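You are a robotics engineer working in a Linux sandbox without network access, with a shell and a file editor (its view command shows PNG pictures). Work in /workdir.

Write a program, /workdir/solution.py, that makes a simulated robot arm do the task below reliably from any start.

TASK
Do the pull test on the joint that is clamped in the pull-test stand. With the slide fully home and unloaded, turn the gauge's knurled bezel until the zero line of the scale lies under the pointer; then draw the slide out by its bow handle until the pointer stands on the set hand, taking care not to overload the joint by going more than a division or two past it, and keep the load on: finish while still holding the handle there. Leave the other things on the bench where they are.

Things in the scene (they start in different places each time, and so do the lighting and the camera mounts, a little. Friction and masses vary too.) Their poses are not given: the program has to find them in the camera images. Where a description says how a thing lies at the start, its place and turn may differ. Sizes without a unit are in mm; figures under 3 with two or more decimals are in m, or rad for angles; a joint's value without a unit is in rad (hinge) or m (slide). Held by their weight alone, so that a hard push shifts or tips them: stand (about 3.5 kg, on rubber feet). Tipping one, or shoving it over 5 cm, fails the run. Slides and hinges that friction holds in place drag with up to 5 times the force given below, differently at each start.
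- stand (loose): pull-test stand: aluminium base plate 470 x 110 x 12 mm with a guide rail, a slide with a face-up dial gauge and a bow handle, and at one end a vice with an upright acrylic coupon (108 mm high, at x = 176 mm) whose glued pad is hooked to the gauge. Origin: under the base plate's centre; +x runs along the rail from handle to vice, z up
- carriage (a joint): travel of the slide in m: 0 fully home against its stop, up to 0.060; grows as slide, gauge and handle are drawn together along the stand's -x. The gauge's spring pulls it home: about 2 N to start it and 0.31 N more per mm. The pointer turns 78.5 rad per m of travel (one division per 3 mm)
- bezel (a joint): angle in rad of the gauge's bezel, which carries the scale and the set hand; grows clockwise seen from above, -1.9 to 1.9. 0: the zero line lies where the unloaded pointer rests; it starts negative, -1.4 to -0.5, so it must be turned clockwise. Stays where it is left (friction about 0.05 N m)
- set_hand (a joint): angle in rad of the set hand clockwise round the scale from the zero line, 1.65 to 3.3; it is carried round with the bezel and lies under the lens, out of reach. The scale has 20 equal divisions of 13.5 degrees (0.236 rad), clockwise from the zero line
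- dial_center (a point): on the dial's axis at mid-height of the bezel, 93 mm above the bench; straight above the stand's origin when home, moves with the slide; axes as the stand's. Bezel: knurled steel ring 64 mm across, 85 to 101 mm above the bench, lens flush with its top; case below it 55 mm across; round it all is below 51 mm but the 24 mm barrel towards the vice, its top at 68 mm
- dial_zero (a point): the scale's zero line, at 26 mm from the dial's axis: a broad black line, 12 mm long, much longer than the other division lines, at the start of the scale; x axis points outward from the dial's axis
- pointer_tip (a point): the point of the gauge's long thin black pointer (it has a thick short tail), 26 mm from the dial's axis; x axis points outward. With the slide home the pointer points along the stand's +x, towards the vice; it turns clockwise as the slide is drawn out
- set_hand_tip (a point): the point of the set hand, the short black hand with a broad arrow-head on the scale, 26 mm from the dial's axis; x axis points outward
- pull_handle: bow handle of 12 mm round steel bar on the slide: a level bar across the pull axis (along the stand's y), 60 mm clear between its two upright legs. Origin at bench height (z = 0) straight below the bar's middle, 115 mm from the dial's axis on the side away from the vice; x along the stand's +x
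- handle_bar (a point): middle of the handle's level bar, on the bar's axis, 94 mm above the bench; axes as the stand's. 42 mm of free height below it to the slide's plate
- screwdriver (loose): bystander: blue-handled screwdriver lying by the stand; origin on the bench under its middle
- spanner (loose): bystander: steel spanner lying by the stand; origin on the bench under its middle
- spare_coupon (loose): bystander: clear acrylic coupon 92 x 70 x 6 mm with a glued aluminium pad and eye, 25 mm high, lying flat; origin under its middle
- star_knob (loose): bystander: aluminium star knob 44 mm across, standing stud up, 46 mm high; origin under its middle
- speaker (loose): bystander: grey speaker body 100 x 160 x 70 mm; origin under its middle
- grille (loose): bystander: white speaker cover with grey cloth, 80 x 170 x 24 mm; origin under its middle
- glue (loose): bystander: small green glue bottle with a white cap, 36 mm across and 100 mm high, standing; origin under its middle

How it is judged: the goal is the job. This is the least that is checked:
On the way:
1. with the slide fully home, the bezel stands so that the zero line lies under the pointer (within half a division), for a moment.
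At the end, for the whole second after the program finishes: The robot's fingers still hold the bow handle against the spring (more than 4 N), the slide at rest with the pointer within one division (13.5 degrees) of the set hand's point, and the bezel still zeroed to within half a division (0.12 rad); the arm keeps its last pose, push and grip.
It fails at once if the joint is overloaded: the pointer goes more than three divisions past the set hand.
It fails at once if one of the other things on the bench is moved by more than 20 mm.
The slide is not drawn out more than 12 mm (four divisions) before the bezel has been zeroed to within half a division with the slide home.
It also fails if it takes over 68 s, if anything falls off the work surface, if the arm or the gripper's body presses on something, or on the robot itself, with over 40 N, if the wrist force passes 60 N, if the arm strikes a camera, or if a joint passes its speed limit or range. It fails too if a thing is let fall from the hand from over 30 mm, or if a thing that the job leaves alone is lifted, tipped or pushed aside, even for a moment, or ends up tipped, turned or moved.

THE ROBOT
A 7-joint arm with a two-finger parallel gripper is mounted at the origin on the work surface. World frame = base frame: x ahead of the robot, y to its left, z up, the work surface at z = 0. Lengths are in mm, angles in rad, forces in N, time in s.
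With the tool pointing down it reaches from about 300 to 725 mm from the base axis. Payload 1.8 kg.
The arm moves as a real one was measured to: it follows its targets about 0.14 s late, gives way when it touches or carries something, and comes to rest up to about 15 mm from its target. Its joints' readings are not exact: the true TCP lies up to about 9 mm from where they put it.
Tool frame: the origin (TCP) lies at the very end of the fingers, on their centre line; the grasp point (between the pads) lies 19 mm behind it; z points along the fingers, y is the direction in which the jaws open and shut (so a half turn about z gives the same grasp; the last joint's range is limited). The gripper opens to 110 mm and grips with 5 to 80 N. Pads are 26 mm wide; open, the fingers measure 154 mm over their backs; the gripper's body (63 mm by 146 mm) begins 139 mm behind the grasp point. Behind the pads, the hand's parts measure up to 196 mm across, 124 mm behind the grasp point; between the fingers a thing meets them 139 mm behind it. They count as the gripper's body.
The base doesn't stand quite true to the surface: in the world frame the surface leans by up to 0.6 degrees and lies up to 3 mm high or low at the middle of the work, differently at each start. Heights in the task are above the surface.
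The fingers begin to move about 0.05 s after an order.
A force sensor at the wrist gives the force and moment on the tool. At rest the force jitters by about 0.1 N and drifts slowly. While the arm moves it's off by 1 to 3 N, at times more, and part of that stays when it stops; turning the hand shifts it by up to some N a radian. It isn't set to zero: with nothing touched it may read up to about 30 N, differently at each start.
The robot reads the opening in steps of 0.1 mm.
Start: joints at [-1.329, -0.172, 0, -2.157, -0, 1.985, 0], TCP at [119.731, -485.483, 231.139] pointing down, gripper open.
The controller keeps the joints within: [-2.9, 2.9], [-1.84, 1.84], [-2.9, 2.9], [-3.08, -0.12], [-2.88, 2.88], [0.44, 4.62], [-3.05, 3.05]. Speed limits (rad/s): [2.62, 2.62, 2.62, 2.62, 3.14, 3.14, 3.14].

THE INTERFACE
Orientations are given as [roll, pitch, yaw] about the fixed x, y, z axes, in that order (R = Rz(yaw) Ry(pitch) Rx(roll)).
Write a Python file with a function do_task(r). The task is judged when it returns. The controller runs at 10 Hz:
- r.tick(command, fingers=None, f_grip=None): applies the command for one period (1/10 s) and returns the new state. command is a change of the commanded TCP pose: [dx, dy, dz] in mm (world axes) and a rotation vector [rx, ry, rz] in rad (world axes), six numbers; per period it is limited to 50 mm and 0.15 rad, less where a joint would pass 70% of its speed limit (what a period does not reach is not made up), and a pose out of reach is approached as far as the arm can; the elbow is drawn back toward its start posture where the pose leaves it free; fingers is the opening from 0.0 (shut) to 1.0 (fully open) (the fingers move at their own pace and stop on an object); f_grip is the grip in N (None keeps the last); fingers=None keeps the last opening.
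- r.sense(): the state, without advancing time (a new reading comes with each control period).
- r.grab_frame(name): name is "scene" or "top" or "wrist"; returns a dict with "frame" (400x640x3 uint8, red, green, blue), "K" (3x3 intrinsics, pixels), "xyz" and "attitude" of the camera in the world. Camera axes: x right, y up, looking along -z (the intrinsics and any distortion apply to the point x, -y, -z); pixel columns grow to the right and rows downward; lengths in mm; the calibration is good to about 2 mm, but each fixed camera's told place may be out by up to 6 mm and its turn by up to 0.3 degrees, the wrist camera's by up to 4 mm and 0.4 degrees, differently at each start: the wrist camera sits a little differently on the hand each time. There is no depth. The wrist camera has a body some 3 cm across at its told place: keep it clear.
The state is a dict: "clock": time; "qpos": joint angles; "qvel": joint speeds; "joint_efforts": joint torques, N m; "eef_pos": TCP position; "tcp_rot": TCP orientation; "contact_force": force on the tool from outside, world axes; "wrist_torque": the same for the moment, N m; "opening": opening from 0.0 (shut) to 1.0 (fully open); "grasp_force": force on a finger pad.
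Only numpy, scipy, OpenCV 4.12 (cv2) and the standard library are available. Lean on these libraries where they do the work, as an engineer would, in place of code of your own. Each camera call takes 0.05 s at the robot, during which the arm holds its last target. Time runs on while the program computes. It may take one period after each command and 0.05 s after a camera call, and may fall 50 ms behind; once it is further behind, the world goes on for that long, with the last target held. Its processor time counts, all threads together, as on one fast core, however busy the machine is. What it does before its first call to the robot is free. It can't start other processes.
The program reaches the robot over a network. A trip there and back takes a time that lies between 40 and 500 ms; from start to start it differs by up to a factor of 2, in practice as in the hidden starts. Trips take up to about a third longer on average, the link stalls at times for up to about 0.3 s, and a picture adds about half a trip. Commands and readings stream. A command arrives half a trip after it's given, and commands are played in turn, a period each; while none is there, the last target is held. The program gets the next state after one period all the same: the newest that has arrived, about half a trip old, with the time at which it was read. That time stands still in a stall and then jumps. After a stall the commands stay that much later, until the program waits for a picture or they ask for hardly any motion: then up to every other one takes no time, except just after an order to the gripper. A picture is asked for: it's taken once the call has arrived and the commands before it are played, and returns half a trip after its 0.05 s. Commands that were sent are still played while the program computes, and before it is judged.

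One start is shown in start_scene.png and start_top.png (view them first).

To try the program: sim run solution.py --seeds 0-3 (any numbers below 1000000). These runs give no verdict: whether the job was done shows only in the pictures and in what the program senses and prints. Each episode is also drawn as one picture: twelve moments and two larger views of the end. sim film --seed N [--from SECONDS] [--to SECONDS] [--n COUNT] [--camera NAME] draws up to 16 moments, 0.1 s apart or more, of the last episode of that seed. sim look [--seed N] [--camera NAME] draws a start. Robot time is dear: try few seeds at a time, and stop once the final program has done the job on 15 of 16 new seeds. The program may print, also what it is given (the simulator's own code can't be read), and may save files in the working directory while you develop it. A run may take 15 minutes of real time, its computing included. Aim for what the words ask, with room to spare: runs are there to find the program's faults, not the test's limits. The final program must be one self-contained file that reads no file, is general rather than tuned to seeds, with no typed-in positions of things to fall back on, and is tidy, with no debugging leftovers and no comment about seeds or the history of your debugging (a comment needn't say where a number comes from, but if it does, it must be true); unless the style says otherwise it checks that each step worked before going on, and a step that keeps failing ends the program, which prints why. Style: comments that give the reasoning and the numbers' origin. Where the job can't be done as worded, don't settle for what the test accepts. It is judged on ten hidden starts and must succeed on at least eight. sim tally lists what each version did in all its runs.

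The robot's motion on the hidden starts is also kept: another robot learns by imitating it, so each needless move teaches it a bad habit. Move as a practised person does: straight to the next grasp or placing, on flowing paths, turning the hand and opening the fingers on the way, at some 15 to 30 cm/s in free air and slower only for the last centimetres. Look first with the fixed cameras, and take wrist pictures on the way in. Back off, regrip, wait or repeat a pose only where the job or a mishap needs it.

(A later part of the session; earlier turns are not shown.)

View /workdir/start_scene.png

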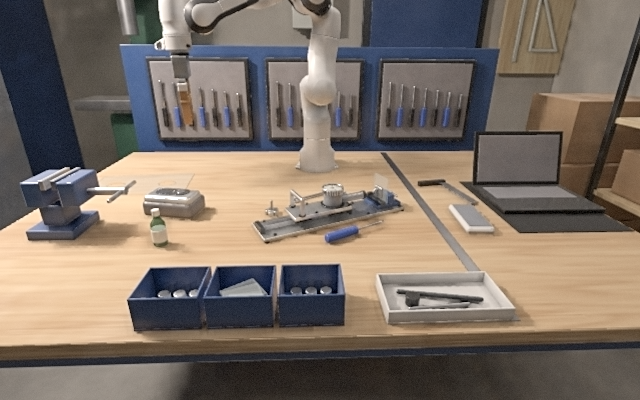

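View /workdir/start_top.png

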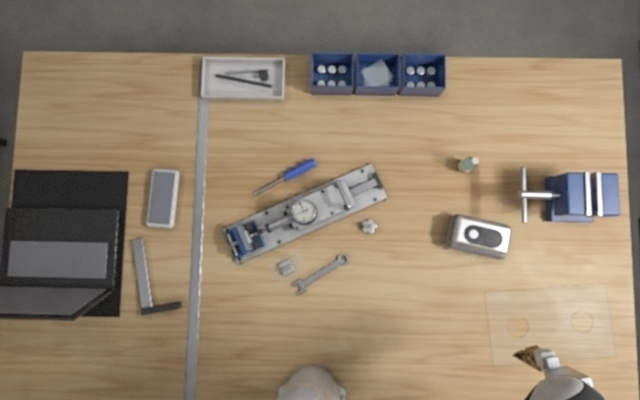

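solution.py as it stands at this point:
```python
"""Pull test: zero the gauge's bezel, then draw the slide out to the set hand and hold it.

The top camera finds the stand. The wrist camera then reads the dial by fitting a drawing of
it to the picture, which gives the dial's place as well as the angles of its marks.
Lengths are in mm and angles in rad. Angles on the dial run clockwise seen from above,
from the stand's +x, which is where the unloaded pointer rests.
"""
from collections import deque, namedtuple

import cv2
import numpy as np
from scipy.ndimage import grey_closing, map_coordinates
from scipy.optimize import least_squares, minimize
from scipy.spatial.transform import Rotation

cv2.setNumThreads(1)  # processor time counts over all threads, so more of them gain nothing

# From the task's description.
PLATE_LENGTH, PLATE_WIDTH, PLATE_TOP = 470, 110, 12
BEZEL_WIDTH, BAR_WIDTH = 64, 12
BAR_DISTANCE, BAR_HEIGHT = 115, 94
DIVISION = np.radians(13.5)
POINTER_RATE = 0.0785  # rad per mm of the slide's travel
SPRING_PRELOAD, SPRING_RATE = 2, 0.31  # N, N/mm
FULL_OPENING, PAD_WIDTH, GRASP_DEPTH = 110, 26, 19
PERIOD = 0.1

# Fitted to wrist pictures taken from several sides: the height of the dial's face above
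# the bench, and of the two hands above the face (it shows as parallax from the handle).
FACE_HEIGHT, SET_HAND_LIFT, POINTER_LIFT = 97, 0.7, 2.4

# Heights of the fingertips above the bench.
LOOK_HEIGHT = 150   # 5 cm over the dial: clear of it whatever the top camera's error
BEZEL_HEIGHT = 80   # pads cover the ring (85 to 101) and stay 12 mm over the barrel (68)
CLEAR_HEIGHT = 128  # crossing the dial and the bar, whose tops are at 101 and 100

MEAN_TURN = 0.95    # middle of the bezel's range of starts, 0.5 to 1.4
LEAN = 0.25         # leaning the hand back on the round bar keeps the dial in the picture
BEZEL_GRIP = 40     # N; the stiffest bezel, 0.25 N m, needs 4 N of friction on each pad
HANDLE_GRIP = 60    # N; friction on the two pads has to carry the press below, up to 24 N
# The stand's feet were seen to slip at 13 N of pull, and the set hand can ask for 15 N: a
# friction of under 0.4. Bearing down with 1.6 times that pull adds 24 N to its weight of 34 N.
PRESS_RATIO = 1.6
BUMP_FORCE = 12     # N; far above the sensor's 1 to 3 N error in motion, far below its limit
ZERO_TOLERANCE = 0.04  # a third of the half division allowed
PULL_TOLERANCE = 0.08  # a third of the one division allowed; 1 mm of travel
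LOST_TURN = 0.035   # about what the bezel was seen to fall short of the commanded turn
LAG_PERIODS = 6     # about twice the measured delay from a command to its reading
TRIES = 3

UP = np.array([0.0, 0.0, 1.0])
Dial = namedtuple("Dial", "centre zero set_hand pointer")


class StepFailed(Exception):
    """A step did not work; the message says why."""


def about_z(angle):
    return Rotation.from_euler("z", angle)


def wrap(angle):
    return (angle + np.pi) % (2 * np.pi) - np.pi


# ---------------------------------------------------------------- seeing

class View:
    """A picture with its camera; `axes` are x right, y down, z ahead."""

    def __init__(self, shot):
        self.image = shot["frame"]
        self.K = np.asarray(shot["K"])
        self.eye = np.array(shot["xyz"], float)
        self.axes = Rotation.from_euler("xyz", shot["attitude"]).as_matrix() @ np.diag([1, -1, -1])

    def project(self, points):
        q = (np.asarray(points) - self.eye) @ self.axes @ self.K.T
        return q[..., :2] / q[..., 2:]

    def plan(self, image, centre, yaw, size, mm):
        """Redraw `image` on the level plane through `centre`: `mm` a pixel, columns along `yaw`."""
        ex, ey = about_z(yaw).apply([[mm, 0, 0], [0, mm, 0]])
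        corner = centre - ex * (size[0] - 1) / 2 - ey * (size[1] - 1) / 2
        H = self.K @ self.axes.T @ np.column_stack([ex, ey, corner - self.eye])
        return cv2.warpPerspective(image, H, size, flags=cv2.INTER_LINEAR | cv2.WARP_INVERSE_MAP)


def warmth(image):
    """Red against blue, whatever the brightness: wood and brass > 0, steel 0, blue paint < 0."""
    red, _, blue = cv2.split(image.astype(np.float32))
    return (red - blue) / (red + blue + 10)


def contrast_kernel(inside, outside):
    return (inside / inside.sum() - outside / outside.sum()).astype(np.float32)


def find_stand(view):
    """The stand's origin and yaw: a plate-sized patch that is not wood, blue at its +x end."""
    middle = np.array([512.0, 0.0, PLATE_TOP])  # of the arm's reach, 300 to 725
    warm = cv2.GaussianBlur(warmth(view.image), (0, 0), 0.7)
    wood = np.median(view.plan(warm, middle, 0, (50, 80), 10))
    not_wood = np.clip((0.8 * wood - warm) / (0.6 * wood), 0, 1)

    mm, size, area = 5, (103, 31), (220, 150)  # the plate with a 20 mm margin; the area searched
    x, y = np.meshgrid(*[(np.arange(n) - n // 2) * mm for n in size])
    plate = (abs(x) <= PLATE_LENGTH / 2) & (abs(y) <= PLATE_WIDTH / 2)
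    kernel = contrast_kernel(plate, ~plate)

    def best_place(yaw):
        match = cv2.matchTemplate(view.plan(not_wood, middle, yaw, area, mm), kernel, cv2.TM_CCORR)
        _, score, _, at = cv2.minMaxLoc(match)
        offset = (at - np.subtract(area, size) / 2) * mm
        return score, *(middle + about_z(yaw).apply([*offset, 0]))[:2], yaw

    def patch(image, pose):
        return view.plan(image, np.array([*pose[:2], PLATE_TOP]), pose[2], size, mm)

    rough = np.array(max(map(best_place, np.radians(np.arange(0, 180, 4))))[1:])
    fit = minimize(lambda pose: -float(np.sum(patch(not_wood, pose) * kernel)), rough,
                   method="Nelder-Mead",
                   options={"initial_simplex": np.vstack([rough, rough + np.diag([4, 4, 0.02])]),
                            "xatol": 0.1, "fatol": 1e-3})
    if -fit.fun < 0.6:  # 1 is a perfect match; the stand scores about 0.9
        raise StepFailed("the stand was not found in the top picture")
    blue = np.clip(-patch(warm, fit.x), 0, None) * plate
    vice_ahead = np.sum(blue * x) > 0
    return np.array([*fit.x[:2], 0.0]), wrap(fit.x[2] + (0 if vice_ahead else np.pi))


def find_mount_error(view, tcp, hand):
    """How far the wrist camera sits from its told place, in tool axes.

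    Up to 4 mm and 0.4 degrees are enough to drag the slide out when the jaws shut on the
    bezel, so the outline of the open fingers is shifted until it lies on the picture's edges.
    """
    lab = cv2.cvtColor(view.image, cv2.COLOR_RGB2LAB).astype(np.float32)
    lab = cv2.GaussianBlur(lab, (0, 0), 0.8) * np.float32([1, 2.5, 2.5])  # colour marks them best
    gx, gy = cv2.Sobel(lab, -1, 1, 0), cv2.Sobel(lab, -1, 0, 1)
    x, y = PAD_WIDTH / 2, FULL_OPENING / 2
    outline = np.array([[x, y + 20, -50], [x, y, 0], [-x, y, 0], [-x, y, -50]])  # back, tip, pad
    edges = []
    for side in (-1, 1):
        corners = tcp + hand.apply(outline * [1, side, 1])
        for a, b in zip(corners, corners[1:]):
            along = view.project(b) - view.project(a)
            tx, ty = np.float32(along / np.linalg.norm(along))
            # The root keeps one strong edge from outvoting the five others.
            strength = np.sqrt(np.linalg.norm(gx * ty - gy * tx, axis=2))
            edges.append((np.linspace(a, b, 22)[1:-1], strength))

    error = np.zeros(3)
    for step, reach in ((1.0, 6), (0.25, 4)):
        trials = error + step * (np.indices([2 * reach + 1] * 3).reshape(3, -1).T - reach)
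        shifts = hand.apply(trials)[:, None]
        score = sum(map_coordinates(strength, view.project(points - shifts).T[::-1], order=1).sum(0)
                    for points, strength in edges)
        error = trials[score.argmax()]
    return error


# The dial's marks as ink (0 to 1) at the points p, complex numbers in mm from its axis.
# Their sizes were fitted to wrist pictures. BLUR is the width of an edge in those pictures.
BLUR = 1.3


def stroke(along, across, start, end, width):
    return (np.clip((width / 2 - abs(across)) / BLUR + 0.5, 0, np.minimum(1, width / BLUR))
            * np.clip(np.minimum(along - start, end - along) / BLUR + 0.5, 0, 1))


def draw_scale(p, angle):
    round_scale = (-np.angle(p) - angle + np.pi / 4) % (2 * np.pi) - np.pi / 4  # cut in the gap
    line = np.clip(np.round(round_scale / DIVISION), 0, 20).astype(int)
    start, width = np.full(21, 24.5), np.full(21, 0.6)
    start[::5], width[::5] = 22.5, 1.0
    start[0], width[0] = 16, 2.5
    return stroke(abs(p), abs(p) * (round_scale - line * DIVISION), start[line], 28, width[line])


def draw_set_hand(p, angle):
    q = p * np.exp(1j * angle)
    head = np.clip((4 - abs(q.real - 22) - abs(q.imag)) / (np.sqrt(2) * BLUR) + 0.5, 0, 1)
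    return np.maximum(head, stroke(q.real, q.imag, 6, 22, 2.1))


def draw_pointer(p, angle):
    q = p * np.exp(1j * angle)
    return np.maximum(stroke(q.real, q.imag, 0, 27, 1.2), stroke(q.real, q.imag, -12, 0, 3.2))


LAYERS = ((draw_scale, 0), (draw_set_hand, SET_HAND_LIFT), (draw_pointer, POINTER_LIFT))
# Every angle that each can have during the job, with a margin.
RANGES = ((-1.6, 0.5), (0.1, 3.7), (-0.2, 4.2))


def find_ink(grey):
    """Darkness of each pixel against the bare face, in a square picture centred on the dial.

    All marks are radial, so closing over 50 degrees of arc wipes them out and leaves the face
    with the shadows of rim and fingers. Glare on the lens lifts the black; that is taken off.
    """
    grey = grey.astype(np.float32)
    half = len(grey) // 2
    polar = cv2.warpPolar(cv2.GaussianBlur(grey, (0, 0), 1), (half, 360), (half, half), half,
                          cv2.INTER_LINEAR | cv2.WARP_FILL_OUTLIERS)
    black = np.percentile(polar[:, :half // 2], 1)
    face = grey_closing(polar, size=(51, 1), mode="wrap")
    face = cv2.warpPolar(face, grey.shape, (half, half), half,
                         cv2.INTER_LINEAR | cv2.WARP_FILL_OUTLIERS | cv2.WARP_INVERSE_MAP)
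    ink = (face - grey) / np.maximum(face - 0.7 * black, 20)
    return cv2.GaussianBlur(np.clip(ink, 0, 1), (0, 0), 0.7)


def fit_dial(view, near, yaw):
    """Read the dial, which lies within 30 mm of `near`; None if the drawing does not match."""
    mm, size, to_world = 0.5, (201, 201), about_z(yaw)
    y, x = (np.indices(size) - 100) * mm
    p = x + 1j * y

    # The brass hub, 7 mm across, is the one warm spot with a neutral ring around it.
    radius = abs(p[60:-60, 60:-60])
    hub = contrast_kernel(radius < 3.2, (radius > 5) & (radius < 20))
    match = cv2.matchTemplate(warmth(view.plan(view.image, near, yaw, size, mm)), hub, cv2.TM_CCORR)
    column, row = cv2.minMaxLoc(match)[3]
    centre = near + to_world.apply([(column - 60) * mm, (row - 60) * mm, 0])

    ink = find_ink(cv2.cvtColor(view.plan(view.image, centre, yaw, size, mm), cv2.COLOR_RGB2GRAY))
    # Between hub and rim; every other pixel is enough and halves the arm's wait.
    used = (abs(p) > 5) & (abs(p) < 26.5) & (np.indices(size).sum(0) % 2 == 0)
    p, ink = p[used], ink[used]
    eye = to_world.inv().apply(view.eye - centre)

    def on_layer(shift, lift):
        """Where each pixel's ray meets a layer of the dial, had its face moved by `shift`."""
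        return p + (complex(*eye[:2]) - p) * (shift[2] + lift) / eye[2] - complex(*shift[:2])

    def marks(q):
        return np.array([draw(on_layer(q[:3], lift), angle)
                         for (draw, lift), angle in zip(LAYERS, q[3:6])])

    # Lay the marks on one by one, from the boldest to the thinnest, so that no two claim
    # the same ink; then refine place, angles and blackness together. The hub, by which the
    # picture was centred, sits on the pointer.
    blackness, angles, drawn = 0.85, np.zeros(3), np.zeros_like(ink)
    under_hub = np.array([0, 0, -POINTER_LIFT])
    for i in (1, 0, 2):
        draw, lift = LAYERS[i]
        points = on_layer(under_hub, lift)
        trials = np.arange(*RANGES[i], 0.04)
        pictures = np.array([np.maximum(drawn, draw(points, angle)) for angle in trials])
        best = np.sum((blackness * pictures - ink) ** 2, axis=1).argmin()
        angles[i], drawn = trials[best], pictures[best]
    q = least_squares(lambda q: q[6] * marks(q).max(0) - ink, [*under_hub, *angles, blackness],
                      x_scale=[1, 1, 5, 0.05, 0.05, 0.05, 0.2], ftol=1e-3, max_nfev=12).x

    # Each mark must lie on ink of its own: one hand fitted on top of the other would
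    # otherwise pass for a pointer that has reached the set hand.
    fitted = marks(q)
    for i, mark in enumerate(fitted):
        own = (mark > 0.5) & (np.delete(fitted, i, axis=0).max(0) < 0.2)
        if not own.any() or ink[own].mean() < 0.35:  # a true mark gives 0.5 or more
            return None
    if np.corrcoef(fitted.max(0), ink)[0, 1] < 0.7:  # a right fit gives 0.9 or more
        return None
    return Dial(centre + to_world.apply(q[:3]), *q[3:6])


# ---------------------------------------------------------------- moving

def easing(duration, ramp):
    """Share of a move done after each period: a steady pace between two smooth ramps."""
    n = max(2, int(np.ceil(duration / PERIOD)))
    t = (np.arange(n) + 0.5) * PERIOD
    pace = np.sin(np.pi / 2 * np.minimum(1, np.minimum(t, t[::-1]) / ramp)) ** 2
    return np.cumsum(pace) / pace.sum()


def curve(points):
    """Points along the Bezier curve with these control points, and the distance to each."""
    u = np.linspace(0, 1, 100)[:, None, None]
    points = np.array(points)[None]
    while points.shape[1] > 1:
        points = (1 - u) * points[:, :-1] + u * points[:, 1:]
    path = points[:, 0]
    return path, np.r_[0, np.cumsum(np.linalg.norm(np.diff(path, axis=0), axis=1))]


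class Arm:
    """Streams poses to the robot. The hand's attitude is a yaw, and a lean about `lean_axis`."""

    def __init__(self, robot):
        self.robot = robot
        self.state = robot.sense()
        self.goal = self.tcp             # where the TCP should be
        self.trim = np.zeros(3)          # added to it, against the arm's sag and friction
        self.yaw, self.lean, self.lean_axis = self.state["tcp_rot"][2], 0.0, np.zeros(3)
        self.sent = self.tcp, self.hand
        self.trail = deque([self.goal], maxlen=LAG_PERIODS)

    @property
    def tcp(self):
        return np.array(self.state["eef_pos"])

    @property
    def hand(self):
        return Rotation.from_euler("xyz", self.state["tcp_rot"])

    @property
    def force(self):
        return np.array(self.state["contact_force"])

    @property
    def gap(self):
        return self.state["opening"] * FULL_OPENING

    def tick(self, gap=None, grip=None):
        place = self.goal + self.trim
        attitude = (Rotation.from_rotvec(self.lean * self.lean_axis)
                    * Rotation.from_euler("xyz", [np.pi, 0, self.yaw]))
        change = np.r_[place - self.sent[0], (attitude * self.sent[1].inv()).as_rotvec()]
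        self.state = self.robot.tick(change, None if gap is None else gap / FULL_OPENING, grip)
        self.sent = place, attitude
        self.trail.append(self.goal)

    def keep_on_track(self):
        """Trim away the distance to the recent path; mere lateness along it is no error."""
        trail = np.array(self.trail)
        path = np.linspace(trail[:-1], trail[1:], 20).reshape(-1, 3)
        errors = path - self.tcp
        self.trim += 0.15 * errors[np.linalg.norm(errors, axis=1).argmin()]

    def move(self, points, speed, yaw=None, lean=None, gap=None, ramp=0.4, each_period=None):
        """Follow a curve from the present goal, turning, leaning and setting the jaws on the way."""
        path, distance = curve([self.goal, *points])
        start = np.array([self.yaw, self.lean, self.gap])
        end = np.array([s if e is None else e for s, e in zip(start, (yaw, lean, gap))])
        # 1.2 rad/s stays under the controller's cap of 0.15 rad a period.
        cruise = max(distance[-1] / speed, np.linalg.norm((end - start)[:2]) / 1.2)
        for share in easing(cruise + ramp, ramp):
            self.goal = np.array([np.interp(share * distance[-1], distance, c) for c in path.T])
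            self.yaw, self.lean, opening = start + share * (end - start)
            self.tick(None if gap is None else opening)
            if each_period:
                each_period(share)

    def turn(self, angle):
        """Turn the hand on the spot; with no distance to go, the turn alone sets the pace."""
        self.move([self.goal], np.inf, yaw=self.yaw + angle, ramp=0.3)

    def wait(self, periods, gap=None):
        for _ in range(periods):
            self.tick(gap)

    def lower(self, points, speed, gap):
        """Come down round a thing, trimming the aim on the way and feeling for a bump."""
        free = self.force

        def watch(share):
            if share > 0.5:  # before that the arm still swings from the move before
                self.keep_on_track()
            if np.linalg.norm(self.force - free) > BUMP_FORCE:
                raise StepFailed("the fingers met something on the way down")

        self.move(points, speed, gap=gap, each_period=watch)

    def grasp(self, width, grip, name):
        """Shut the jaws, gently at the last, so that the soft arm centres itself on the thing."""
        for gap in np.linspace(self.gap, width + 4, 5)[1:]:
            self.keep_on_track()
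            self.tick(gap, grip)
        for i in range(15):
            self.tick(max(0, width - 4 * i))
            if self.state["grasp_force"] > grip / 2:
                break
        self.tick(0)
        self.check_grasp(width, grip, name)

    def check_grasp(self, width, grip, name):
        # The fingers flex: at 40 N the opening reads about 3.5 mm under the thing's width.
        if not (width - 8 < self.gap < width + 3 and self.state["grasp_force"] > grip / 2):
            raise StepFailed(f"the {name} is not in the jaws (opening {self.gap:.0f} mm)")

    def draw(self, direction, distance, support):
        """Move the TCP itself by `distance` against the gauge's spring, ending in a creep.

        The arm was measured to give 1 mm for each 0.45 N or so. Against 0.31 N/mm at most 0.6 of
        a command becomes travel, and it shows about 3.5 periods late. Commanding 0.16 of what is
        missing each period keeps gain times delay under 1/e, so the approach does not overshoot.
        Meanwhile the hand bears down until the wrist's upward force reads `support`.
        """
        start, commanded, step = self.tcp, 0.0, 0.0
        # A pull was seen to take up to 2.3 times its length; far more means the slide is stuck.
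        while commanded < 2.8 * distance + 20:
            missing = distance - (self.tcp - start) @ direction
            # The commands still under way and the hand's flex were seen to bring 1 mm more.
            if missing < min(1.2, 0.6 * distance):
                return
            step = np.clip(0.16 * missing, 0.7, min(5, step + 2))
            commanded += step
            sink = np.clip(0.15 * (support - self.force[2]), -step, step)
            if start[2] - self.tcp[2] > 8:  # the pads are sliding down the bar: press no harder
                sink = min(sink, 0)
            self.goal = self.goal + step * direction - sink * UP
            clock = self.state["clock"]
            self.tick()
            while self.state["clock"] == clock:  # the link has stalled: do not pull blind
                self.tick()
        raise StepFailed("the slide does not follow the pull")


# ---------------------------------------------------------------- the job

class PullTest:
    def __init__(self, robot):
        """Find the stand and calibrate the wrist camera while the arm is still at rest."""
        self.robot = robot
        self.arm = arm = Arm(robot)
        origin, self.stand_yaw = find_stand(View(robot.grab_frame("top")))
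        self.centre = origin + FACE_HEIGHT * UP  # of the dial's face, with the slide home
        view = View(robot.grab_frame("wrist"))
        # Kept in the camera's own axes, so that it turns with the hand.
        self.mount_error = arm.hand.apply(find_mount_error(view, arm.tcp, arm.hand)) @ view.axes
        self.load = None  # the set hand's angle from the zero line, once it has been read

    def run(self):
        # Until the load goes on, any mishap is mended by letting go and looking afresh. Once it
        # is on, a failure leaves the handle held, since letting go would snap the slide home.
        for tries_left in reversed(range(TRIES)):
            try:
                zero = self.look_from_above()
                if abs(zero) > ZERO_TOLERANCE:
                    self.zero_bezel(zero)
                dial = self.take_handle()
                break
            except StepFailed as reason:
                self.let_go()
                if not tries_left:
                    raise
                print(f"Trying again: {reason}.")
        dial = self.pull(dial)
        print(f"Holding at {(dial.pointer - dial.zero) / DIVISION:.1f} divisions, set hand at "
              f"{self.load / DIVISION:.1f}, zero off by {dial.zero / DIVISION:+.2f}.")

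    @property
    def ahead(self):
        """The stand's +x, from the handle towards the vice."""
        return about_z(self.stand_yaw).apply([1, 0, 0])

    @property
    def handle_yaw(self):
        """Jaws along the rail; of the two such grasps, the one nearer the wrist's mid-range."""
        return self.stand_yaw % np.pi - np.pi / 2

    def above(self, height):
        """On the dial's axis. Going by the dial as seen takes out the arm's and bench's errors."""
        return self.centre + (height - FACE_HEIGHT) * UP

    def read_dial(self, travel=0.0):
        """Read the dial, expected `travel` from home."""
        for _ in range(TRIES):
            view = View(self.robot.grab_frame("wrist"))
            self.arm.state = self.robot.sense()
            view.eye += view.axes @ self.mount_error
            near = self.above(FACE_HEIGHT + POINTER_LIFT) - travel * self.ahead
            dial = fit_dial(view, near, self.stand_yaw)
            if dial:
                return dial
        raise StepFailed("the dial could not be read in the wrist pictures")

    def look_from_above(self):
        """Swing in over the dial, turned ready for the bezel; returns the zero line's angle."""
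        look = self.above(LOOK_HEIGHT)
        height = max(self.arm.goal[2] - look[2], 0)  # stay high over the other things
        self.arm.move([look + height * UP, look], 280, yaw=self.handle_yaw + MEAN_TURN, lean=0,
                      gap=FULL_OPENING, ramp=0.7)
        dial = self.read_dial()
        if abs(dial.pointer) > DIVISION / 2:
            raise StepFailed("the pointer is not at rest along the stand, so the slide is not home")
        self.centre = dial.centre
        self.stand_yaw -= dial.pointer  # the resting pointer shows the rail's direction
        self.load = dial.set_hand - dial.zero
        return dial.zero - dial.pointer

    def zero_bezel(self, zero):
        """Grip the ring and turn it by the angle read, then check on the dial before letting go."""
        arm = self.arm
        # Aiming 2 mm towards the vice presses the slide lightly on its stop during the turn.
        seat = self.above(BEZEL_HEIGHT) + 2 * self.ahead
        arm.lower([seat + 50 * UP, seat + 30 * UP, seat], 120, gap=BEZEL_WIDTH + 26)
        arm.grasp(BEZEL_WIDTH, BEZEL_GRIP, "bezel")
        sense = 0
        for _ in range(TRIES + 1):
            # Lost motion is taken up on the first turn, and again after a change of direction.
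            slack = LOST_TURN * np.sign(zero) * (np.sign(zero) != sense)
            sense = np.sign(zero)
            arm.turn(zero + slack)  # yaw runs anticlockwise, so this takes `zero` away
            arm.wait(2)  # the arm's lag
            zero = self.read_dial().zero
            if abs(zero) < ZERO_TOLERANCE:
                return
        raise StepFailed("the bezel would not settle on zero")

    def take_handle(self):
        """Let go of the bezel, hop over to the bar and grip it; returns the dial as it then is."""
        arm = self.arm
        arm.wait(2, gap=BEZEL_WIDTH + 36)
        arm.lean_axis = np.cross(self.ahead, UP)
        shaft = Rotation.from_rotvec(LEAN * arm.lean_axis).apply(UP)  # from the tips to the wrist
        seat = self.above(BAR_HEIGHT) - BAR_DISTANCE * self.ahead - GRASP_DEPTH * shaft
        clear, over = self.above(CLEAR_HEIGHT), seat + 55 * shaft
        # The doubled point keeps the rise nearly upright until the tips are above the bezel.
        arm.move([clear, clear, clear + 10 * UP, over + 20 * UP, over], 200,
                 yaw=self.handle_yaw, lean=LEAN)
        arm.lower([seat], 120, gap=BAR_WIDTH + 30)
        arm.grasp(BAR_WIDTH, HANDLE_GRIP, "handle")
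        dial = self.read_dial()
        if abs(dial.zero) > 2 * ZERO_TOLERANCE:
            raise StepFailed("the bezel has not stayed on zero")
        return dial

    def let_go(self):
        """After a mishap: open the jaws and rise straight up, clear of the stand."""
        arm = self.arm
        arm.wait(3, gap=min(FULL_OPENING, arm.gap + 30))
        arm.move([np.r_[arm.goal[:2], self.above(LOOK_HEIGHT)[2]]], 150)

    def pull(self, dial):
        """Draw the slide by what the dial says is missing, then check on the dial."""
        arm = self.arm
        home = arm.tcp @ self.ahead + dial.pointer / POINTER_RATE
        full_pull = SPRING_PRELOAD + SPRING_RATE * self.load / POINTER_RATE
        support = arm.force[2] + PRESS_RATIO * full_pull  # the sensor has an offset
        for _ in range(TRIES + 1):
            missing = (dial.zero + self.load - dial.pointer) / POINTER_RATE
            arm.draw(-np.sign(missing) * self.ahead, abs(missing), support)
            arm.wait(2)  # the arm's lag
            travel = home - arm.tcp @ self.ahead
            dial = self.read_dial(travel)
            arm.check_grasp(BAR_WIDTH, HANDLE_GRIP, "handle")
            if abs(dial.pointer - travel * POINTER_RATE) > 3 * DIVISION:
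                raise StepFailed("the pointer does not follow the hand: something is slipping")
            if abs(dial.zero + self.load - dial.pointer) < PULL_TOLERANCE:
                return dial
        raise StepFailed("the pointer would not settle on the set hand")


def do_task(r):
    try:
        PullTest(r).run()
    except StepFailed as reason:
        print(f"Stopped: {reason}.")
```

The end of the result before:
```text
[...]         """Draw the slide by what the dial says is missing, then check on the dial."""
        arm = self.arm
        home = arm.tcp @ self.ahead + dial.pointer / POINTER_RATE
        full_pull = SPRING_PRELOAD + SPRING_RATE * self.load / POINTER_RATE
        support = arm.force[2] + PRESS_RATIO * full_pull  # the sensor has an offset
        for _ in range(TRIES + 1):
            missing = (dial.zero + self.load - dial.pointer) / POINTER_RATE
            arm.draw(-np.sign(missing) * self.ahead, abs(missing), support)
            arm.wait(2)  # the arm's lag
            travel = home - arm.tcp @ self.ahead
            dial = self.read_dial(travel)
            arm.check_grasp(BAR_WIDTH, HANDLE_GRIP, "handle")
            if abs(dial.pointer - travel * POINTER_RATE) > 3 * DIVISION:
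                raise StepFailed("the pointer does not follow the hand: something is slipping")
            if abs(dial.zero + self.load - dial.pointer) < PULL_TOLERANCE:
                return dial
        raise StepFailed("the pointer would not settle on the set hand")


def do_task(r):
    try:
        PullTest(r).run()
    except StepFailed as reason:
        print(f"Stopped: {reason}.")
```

```bash
cd /workdir; sed -i 's/"""Follow a curve from the present goal, turning, leaning and setting the jaws on the way."""/"""Follow a curve from the present goal, turning the hand and setting the jaws as it goes."""/; s/Follow a curve from the present goal, turning the hand and setting the jaws as it goes/Follow a curve from the present goal, turning the hand and the jaws meanwhile/; s/turning the hand and the jaws meanwhile/turning the hand and setting the jaws meanwhile/' solution.py; awk 'length>100' solution.py; sim run solution.py --seeds 100-107
```

```text
seed 100: ran (15.33 s, 0.1 s of it while the program computed)
  peaks (forces smoothed over 0.04 s; joint_speed as a share of its limit): {'wrist_N': 20.87, 'joint_speed': 0.32}
  printed:
    Holding at 10.9 divisions, set hand at 11.2, zero off by +0.08.
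seed 101: ran (16.05 s, 0.15 s of it while the program computed)
  peaks (forces smoothed over 0.04 s; joint_speed as a share of its limit): {'wrist_N': 16.05, 'joint_speed': 0.36}
  printed:
    Holding at 7.5 divisions, set hand at 7.6, zero off by +0.06.
seed 102: ran (15.97 s, 0.14 s of it while the program computed)
  peaks (forces smoothed over 0.04 s; joint_speed as a share of its limit): {'wrist_N': 15.96, 'joint_speed': 0.35}
  printed:
    Holding at 8.2 divisions, set hand at 8.2, zero off by -0.02.
seed 103: ran (15.58 s, 0.15 s of it while the program computed)
  peaks (forces smoothed over 0.04 s; joint_speed as a share of its limit): {'wrist_N': 15.48, 'joint_speed': 0.34}
  printed:
    Holding at 7.5 divisions, set hand at 7.7, zero off by +0.02.
seed 104: ran (15.73 s, 0.18 s of it while the program computed)
  peaks (forces smoothed over 0.04 s; joint_speed as a share of its limit): {'wrist_N': 23.67, 'joint_speed': 0.35}
  printed:
    Holding at 12.1 divisions, set hand at 12.3, zero off by +0.07.
seed 105: ran (15.99 s, 0.17 s of it while the program computed)
  peaks (forces smoothed over 0.04 s; joint_speed as a share of its limit): {'wrist_N': 17.85, 'joint_speed': 0.38}
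  printed:
    Holding at 8.4 divisions, set hand at 8.4, zero off by +0.07.
seed 106: ran (16.19 s, 0.23 s of it while the program computed)
  peaks (forces smoothed over 0.04 s; joint_speed as a share of its limit): {'wrist_N': 22.43, 'joint_speed': 0.38}
  printed:
    Holding at 11.6 divisions, set hand at 11.8, zero off by +0.02.
seed 107: ran (16.16 s, 0.23 s of it while the program computed)
  peaks (forces smoothed over 0.04 s; joint_speed as a share of its limit): {'wrist_N': 17.67, 'joint_speed': 0.35}
  printed:
    Holding at 8.2 divisions, set hand at 8.3, zero off by -0.01.
seed 100 drawn, picture: /workdir/pics/film_24_100.png
seed 101 drawn, picture: /workdir/pics/film_24_101.png
seed 102 drawn, picture: /workdir/pics/film_24_102.png
seed 103 drawn, picture: /workdir/pics/film_24_103.png
seed 104 drawn, picture: /workdir/pics/film_24_104.png
seed 105 drawn, picture: /workdir/pics/film_24_105.png
seed 106 drawn, picture: /workdir/pics/film_24_106.png
seed 107 drawn, picture: /workdir/pics/film_24_107.png
8 run
```

```bash
cd /workdir; cat > ends.py <<'E'
import cv2,sys,numpy as np
I=[cv2.imread(f)[675:] for f in sys.argv[1:]]
I=[cv2.resize(i,None,fx=.8,fy=.8,interpolation=cv2.INTER_AREA) for i in I]
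cv2.imwrite('m.png',np.vstack([np.hstack(I[i:i+2]) for i in range(0,len(I),2)]))
E
python3 ends.py pics/film_24_*.png
```

View /workdir/m.png

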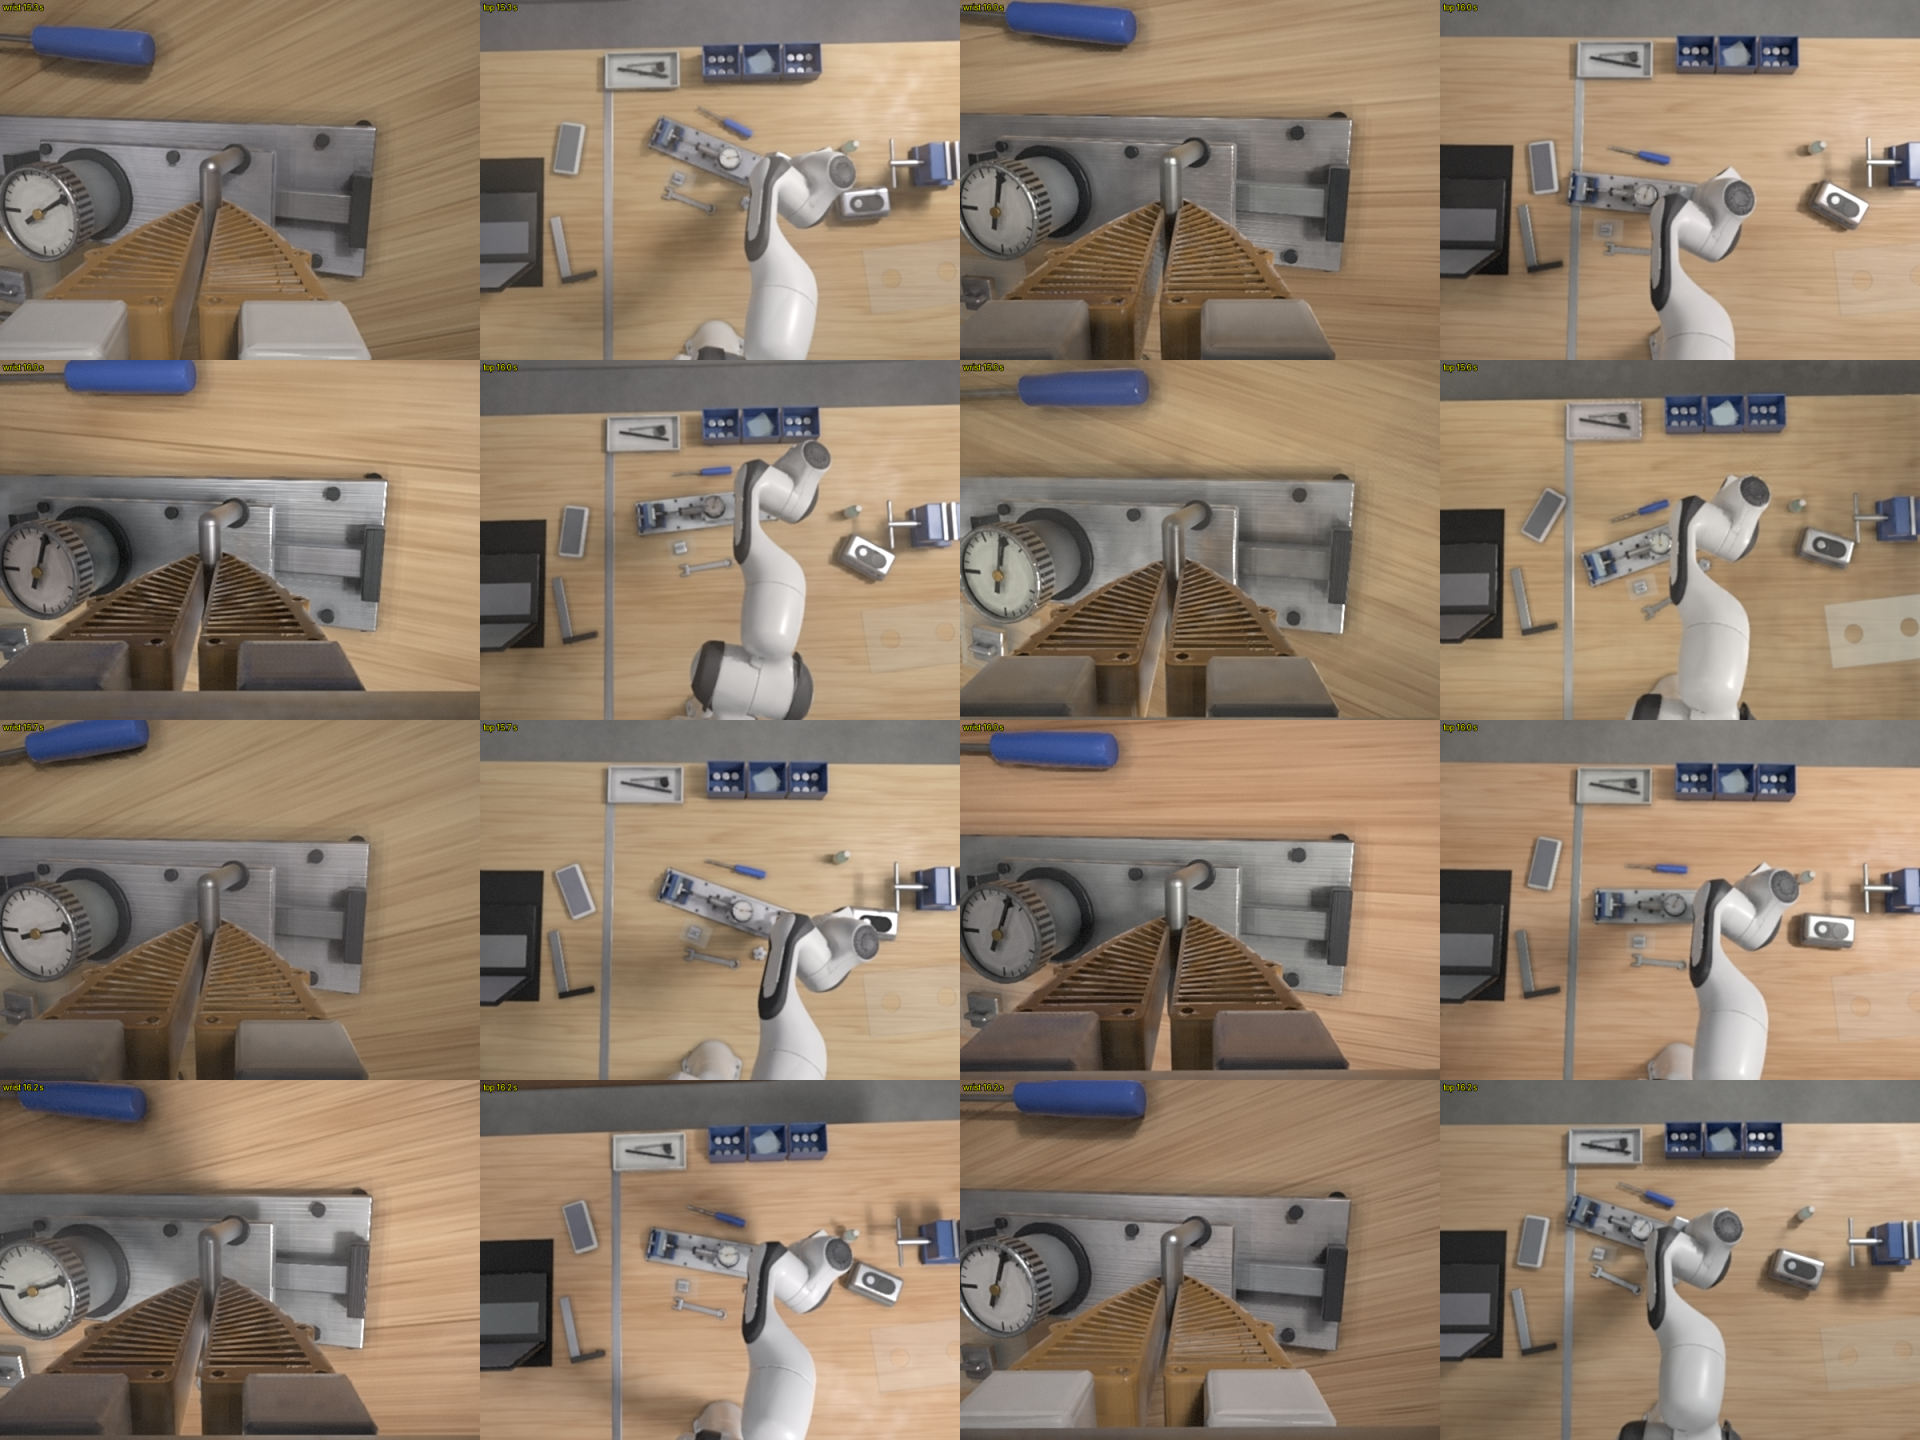

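```bash
cd /workdir; sim run solution.py --seeds 108-115 | grep -v drawn; python3 ends.py $(ls pics/film_*_1{08,09,10,11,12,13,14,15}.png); sim tally
```

View /workdir/m.png

```text
seed 108: ran (16.48 s, 0.15 s of it while the program computed)
  peaks (forces smoothed over 0.04 s; joint_speed as a share of its limit): {'wrist_N': 21.76, 'joint_speed': 0.37}
  printed:
    Holding at 11.2 divisions, set hand at 11.3, zero off by -0.04.
seed 109: ran (17.04 s, 0.24 s of it while the program computed)
  peaks (forces smoothed over 0.04 s; joint_speed as a share of its limit): {'wrist_N': 22.64, 'joint_speed': 0.33}
  printed:
    Holding at 11.5 divisions, set hand at 11.8, zero off by +0.01.
seed 110: ran (17.17 s, 0.23 s of it while the program computed)
  peaks (forces smoothed over 0.04 s; joint_speed as a share of its limit): {'wrist_N': 26.24, 'joint_speed': 0.33}
  printed:
    Holding at 13.0 divisions, set hand at 13.1, zero off by -0.05.
seed 111: ran (15.24 s, 0.24 s of it while the program computed)
  peaks (forces smoothed over 0.04 s; joint_speed as a share of its limit): {'wrist_N': 15.46, 'joint_speed': 0.33}
  printed:
    Holding at 7.5 divisions, set hand at 7.8, zero off by +0.07.
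seed 112: ran (16.16 s, 0.28 s of it while the program computed)
  peaks (forces smoothed over 0.04 s; joint_speed as a share of its limit): {'wrist_N': 21.67, 'joint_speed': 0.38}
  printed:
    Holding at 10.3 divisions, set hand at 10.5, zero off by -0.08.
seed 113: ran (16.07 s, 0.32 s of it while the program computed)
  peaks (forces smoothed over 0.04 s; joint_speed as a share of its limit): {'wrist_N': 16.17, 'joint_speed': 0.37}
  printed:
    Holding at 8.0 divisions, set hand at 7.9, zero off by +0.06.
seed 114: ran (16.64 s, 0.29 s of it while the program computed)
  peaks (forces smoothed over 0.04 s; joint_speed as a share of its limit): {'wrist_N': 23.56, 'joint_speed': 0.4}
  printed:
    Holding at 12.6 divisions, set hand at 12.7, zero off by -0.01.
seed 115: ran (17.42 s, 0.34 s of it while the program computed)
  peaks (forces smoothed over 0.04 s; joint_speed as a share of its limit): {'wrist_N': 22.17, 'joint_speed': 0.35}
  printed:
    Holding at 10.7 divisions, set hand at 10.8, zero off by -0.01.
8 run
version 1, probe0.py: 2 runs, on seeds 0-1; peak wrist force 0 N, highest fall 0 mm, largest shift of a thing to be left alone 0 mm
version 2, probe1.py: 2 runs, on seeds 2-3; peak wrist force 2 N, highest fall 0 mm, largest shift of a thing to be left alone 0 mm
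version 3, dev.py: 1 runs, on seeds 2; peak wrist force 7 N, highest fall 0 mm, largest shift of a thing to be left alone 0 mm
version 4, dev.py: 4 runs, on seeds 2-5; peak wrist force 14 N, highest fall 0 mm, largest shift of a thing to be left alone 0 mm
version 5, devf.py: 1 runs, on seeds 6; peak wrist force 13 N, highest fall 0 mm, largest shift of a thing to be left alone 0 mm
version 6, dev.py: 4 runs, on seeds 7-10; peak wrist force 15 N, highest fall 0 mm, largest shift of a thing to be left alone 0 mm
version 7, dev.py: 2 runs, on seeds 7,9; peak wrist force 27 N, highest fall 0 mm, largest shift of a thing to be left alone 0 mm
version 8, solution.py as it stands: 16 runs, on seeds 100-115; peak wrist force 26 N, highest fall 0 mm, largest shift of a thing to be left alone 0 mm
```

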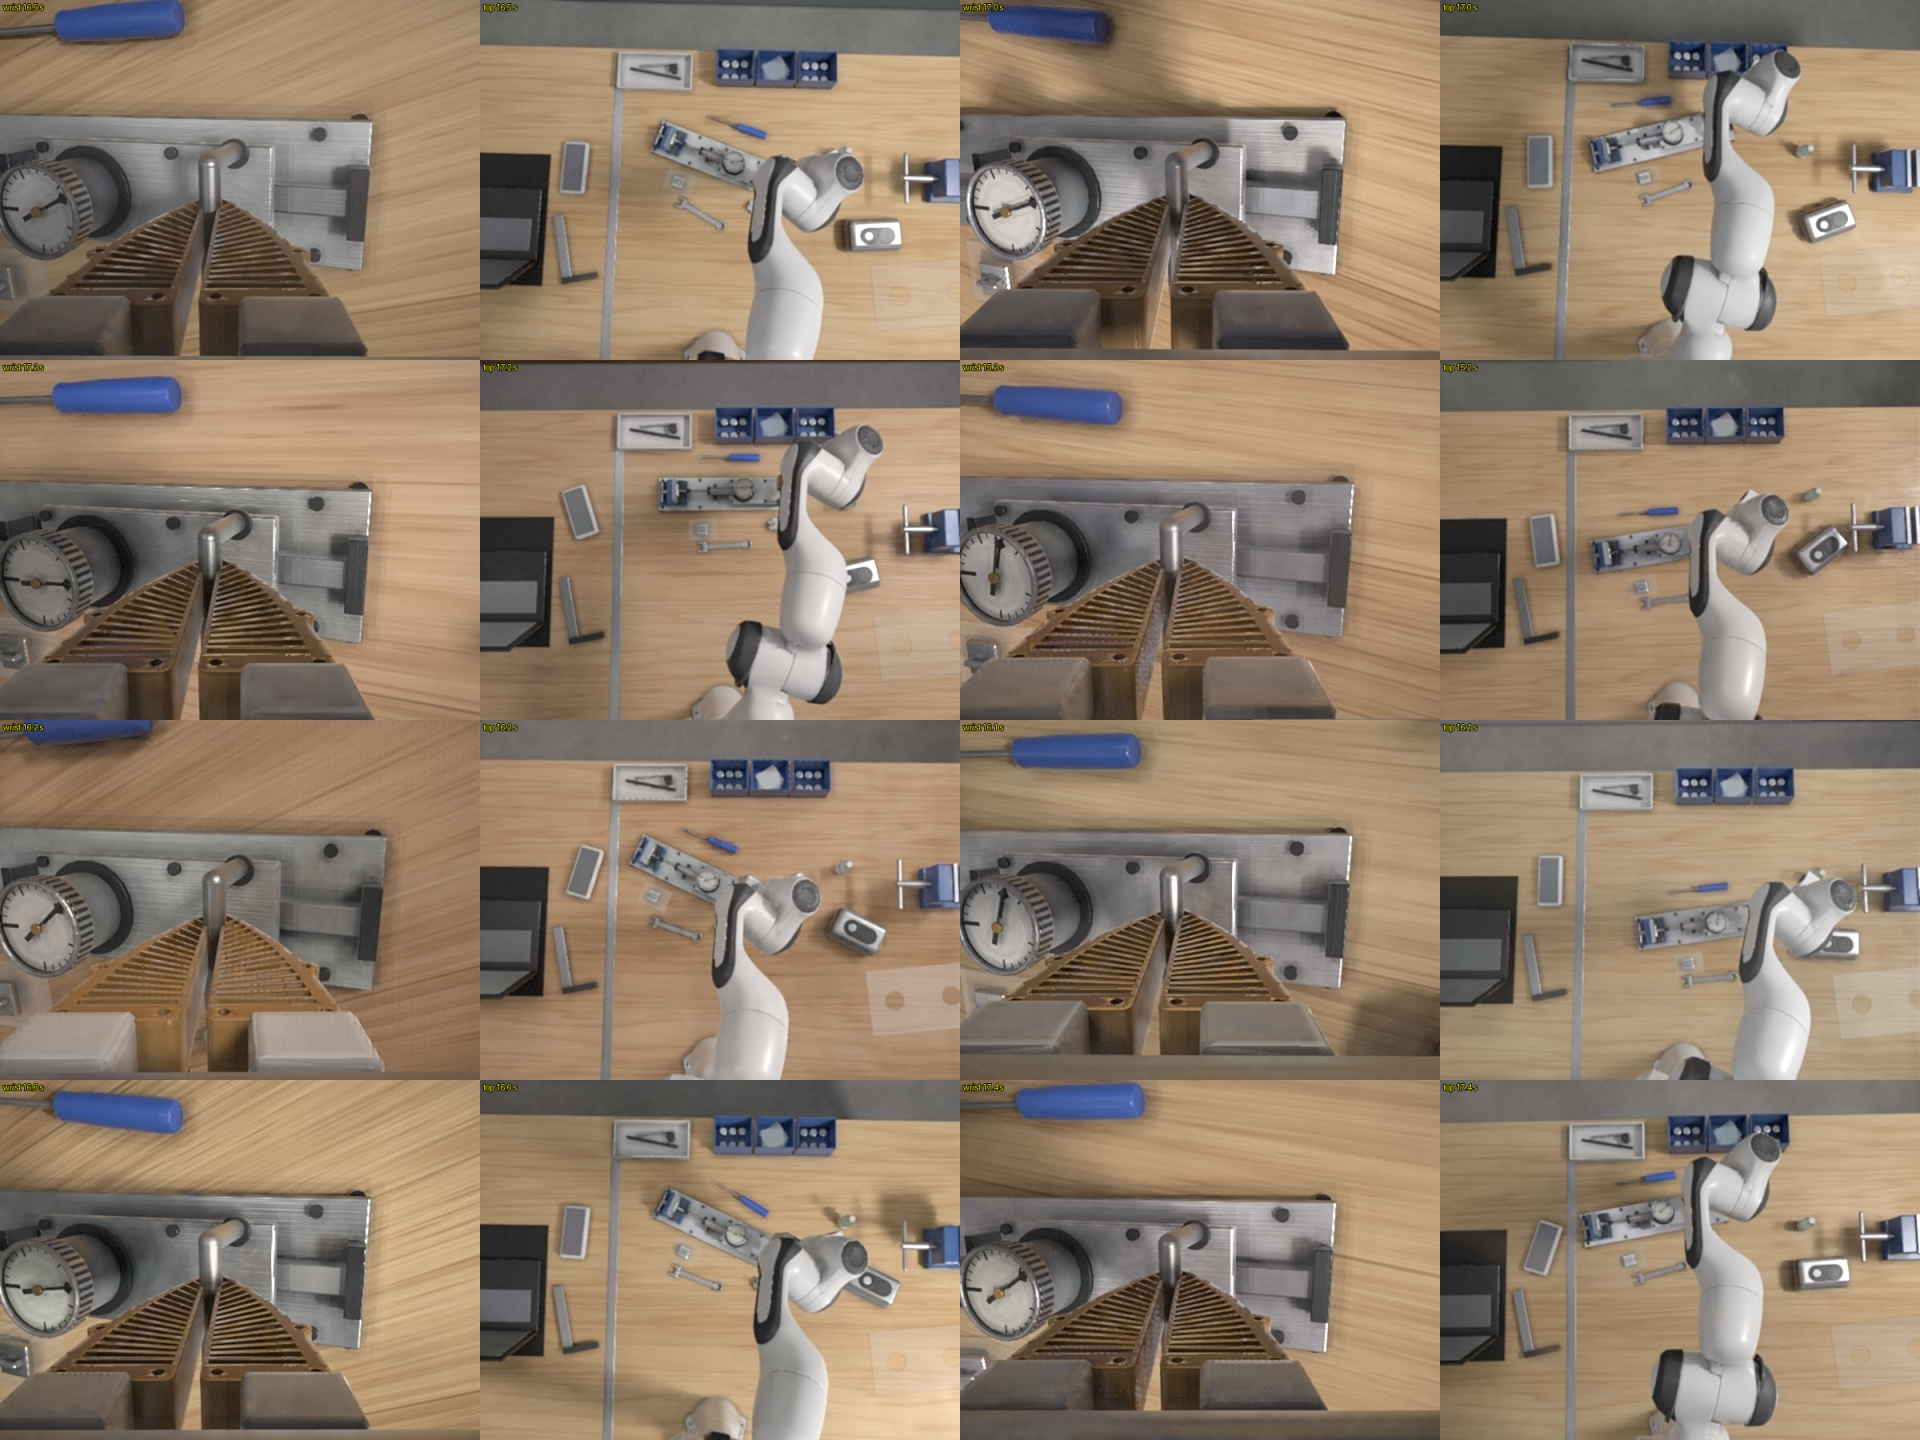

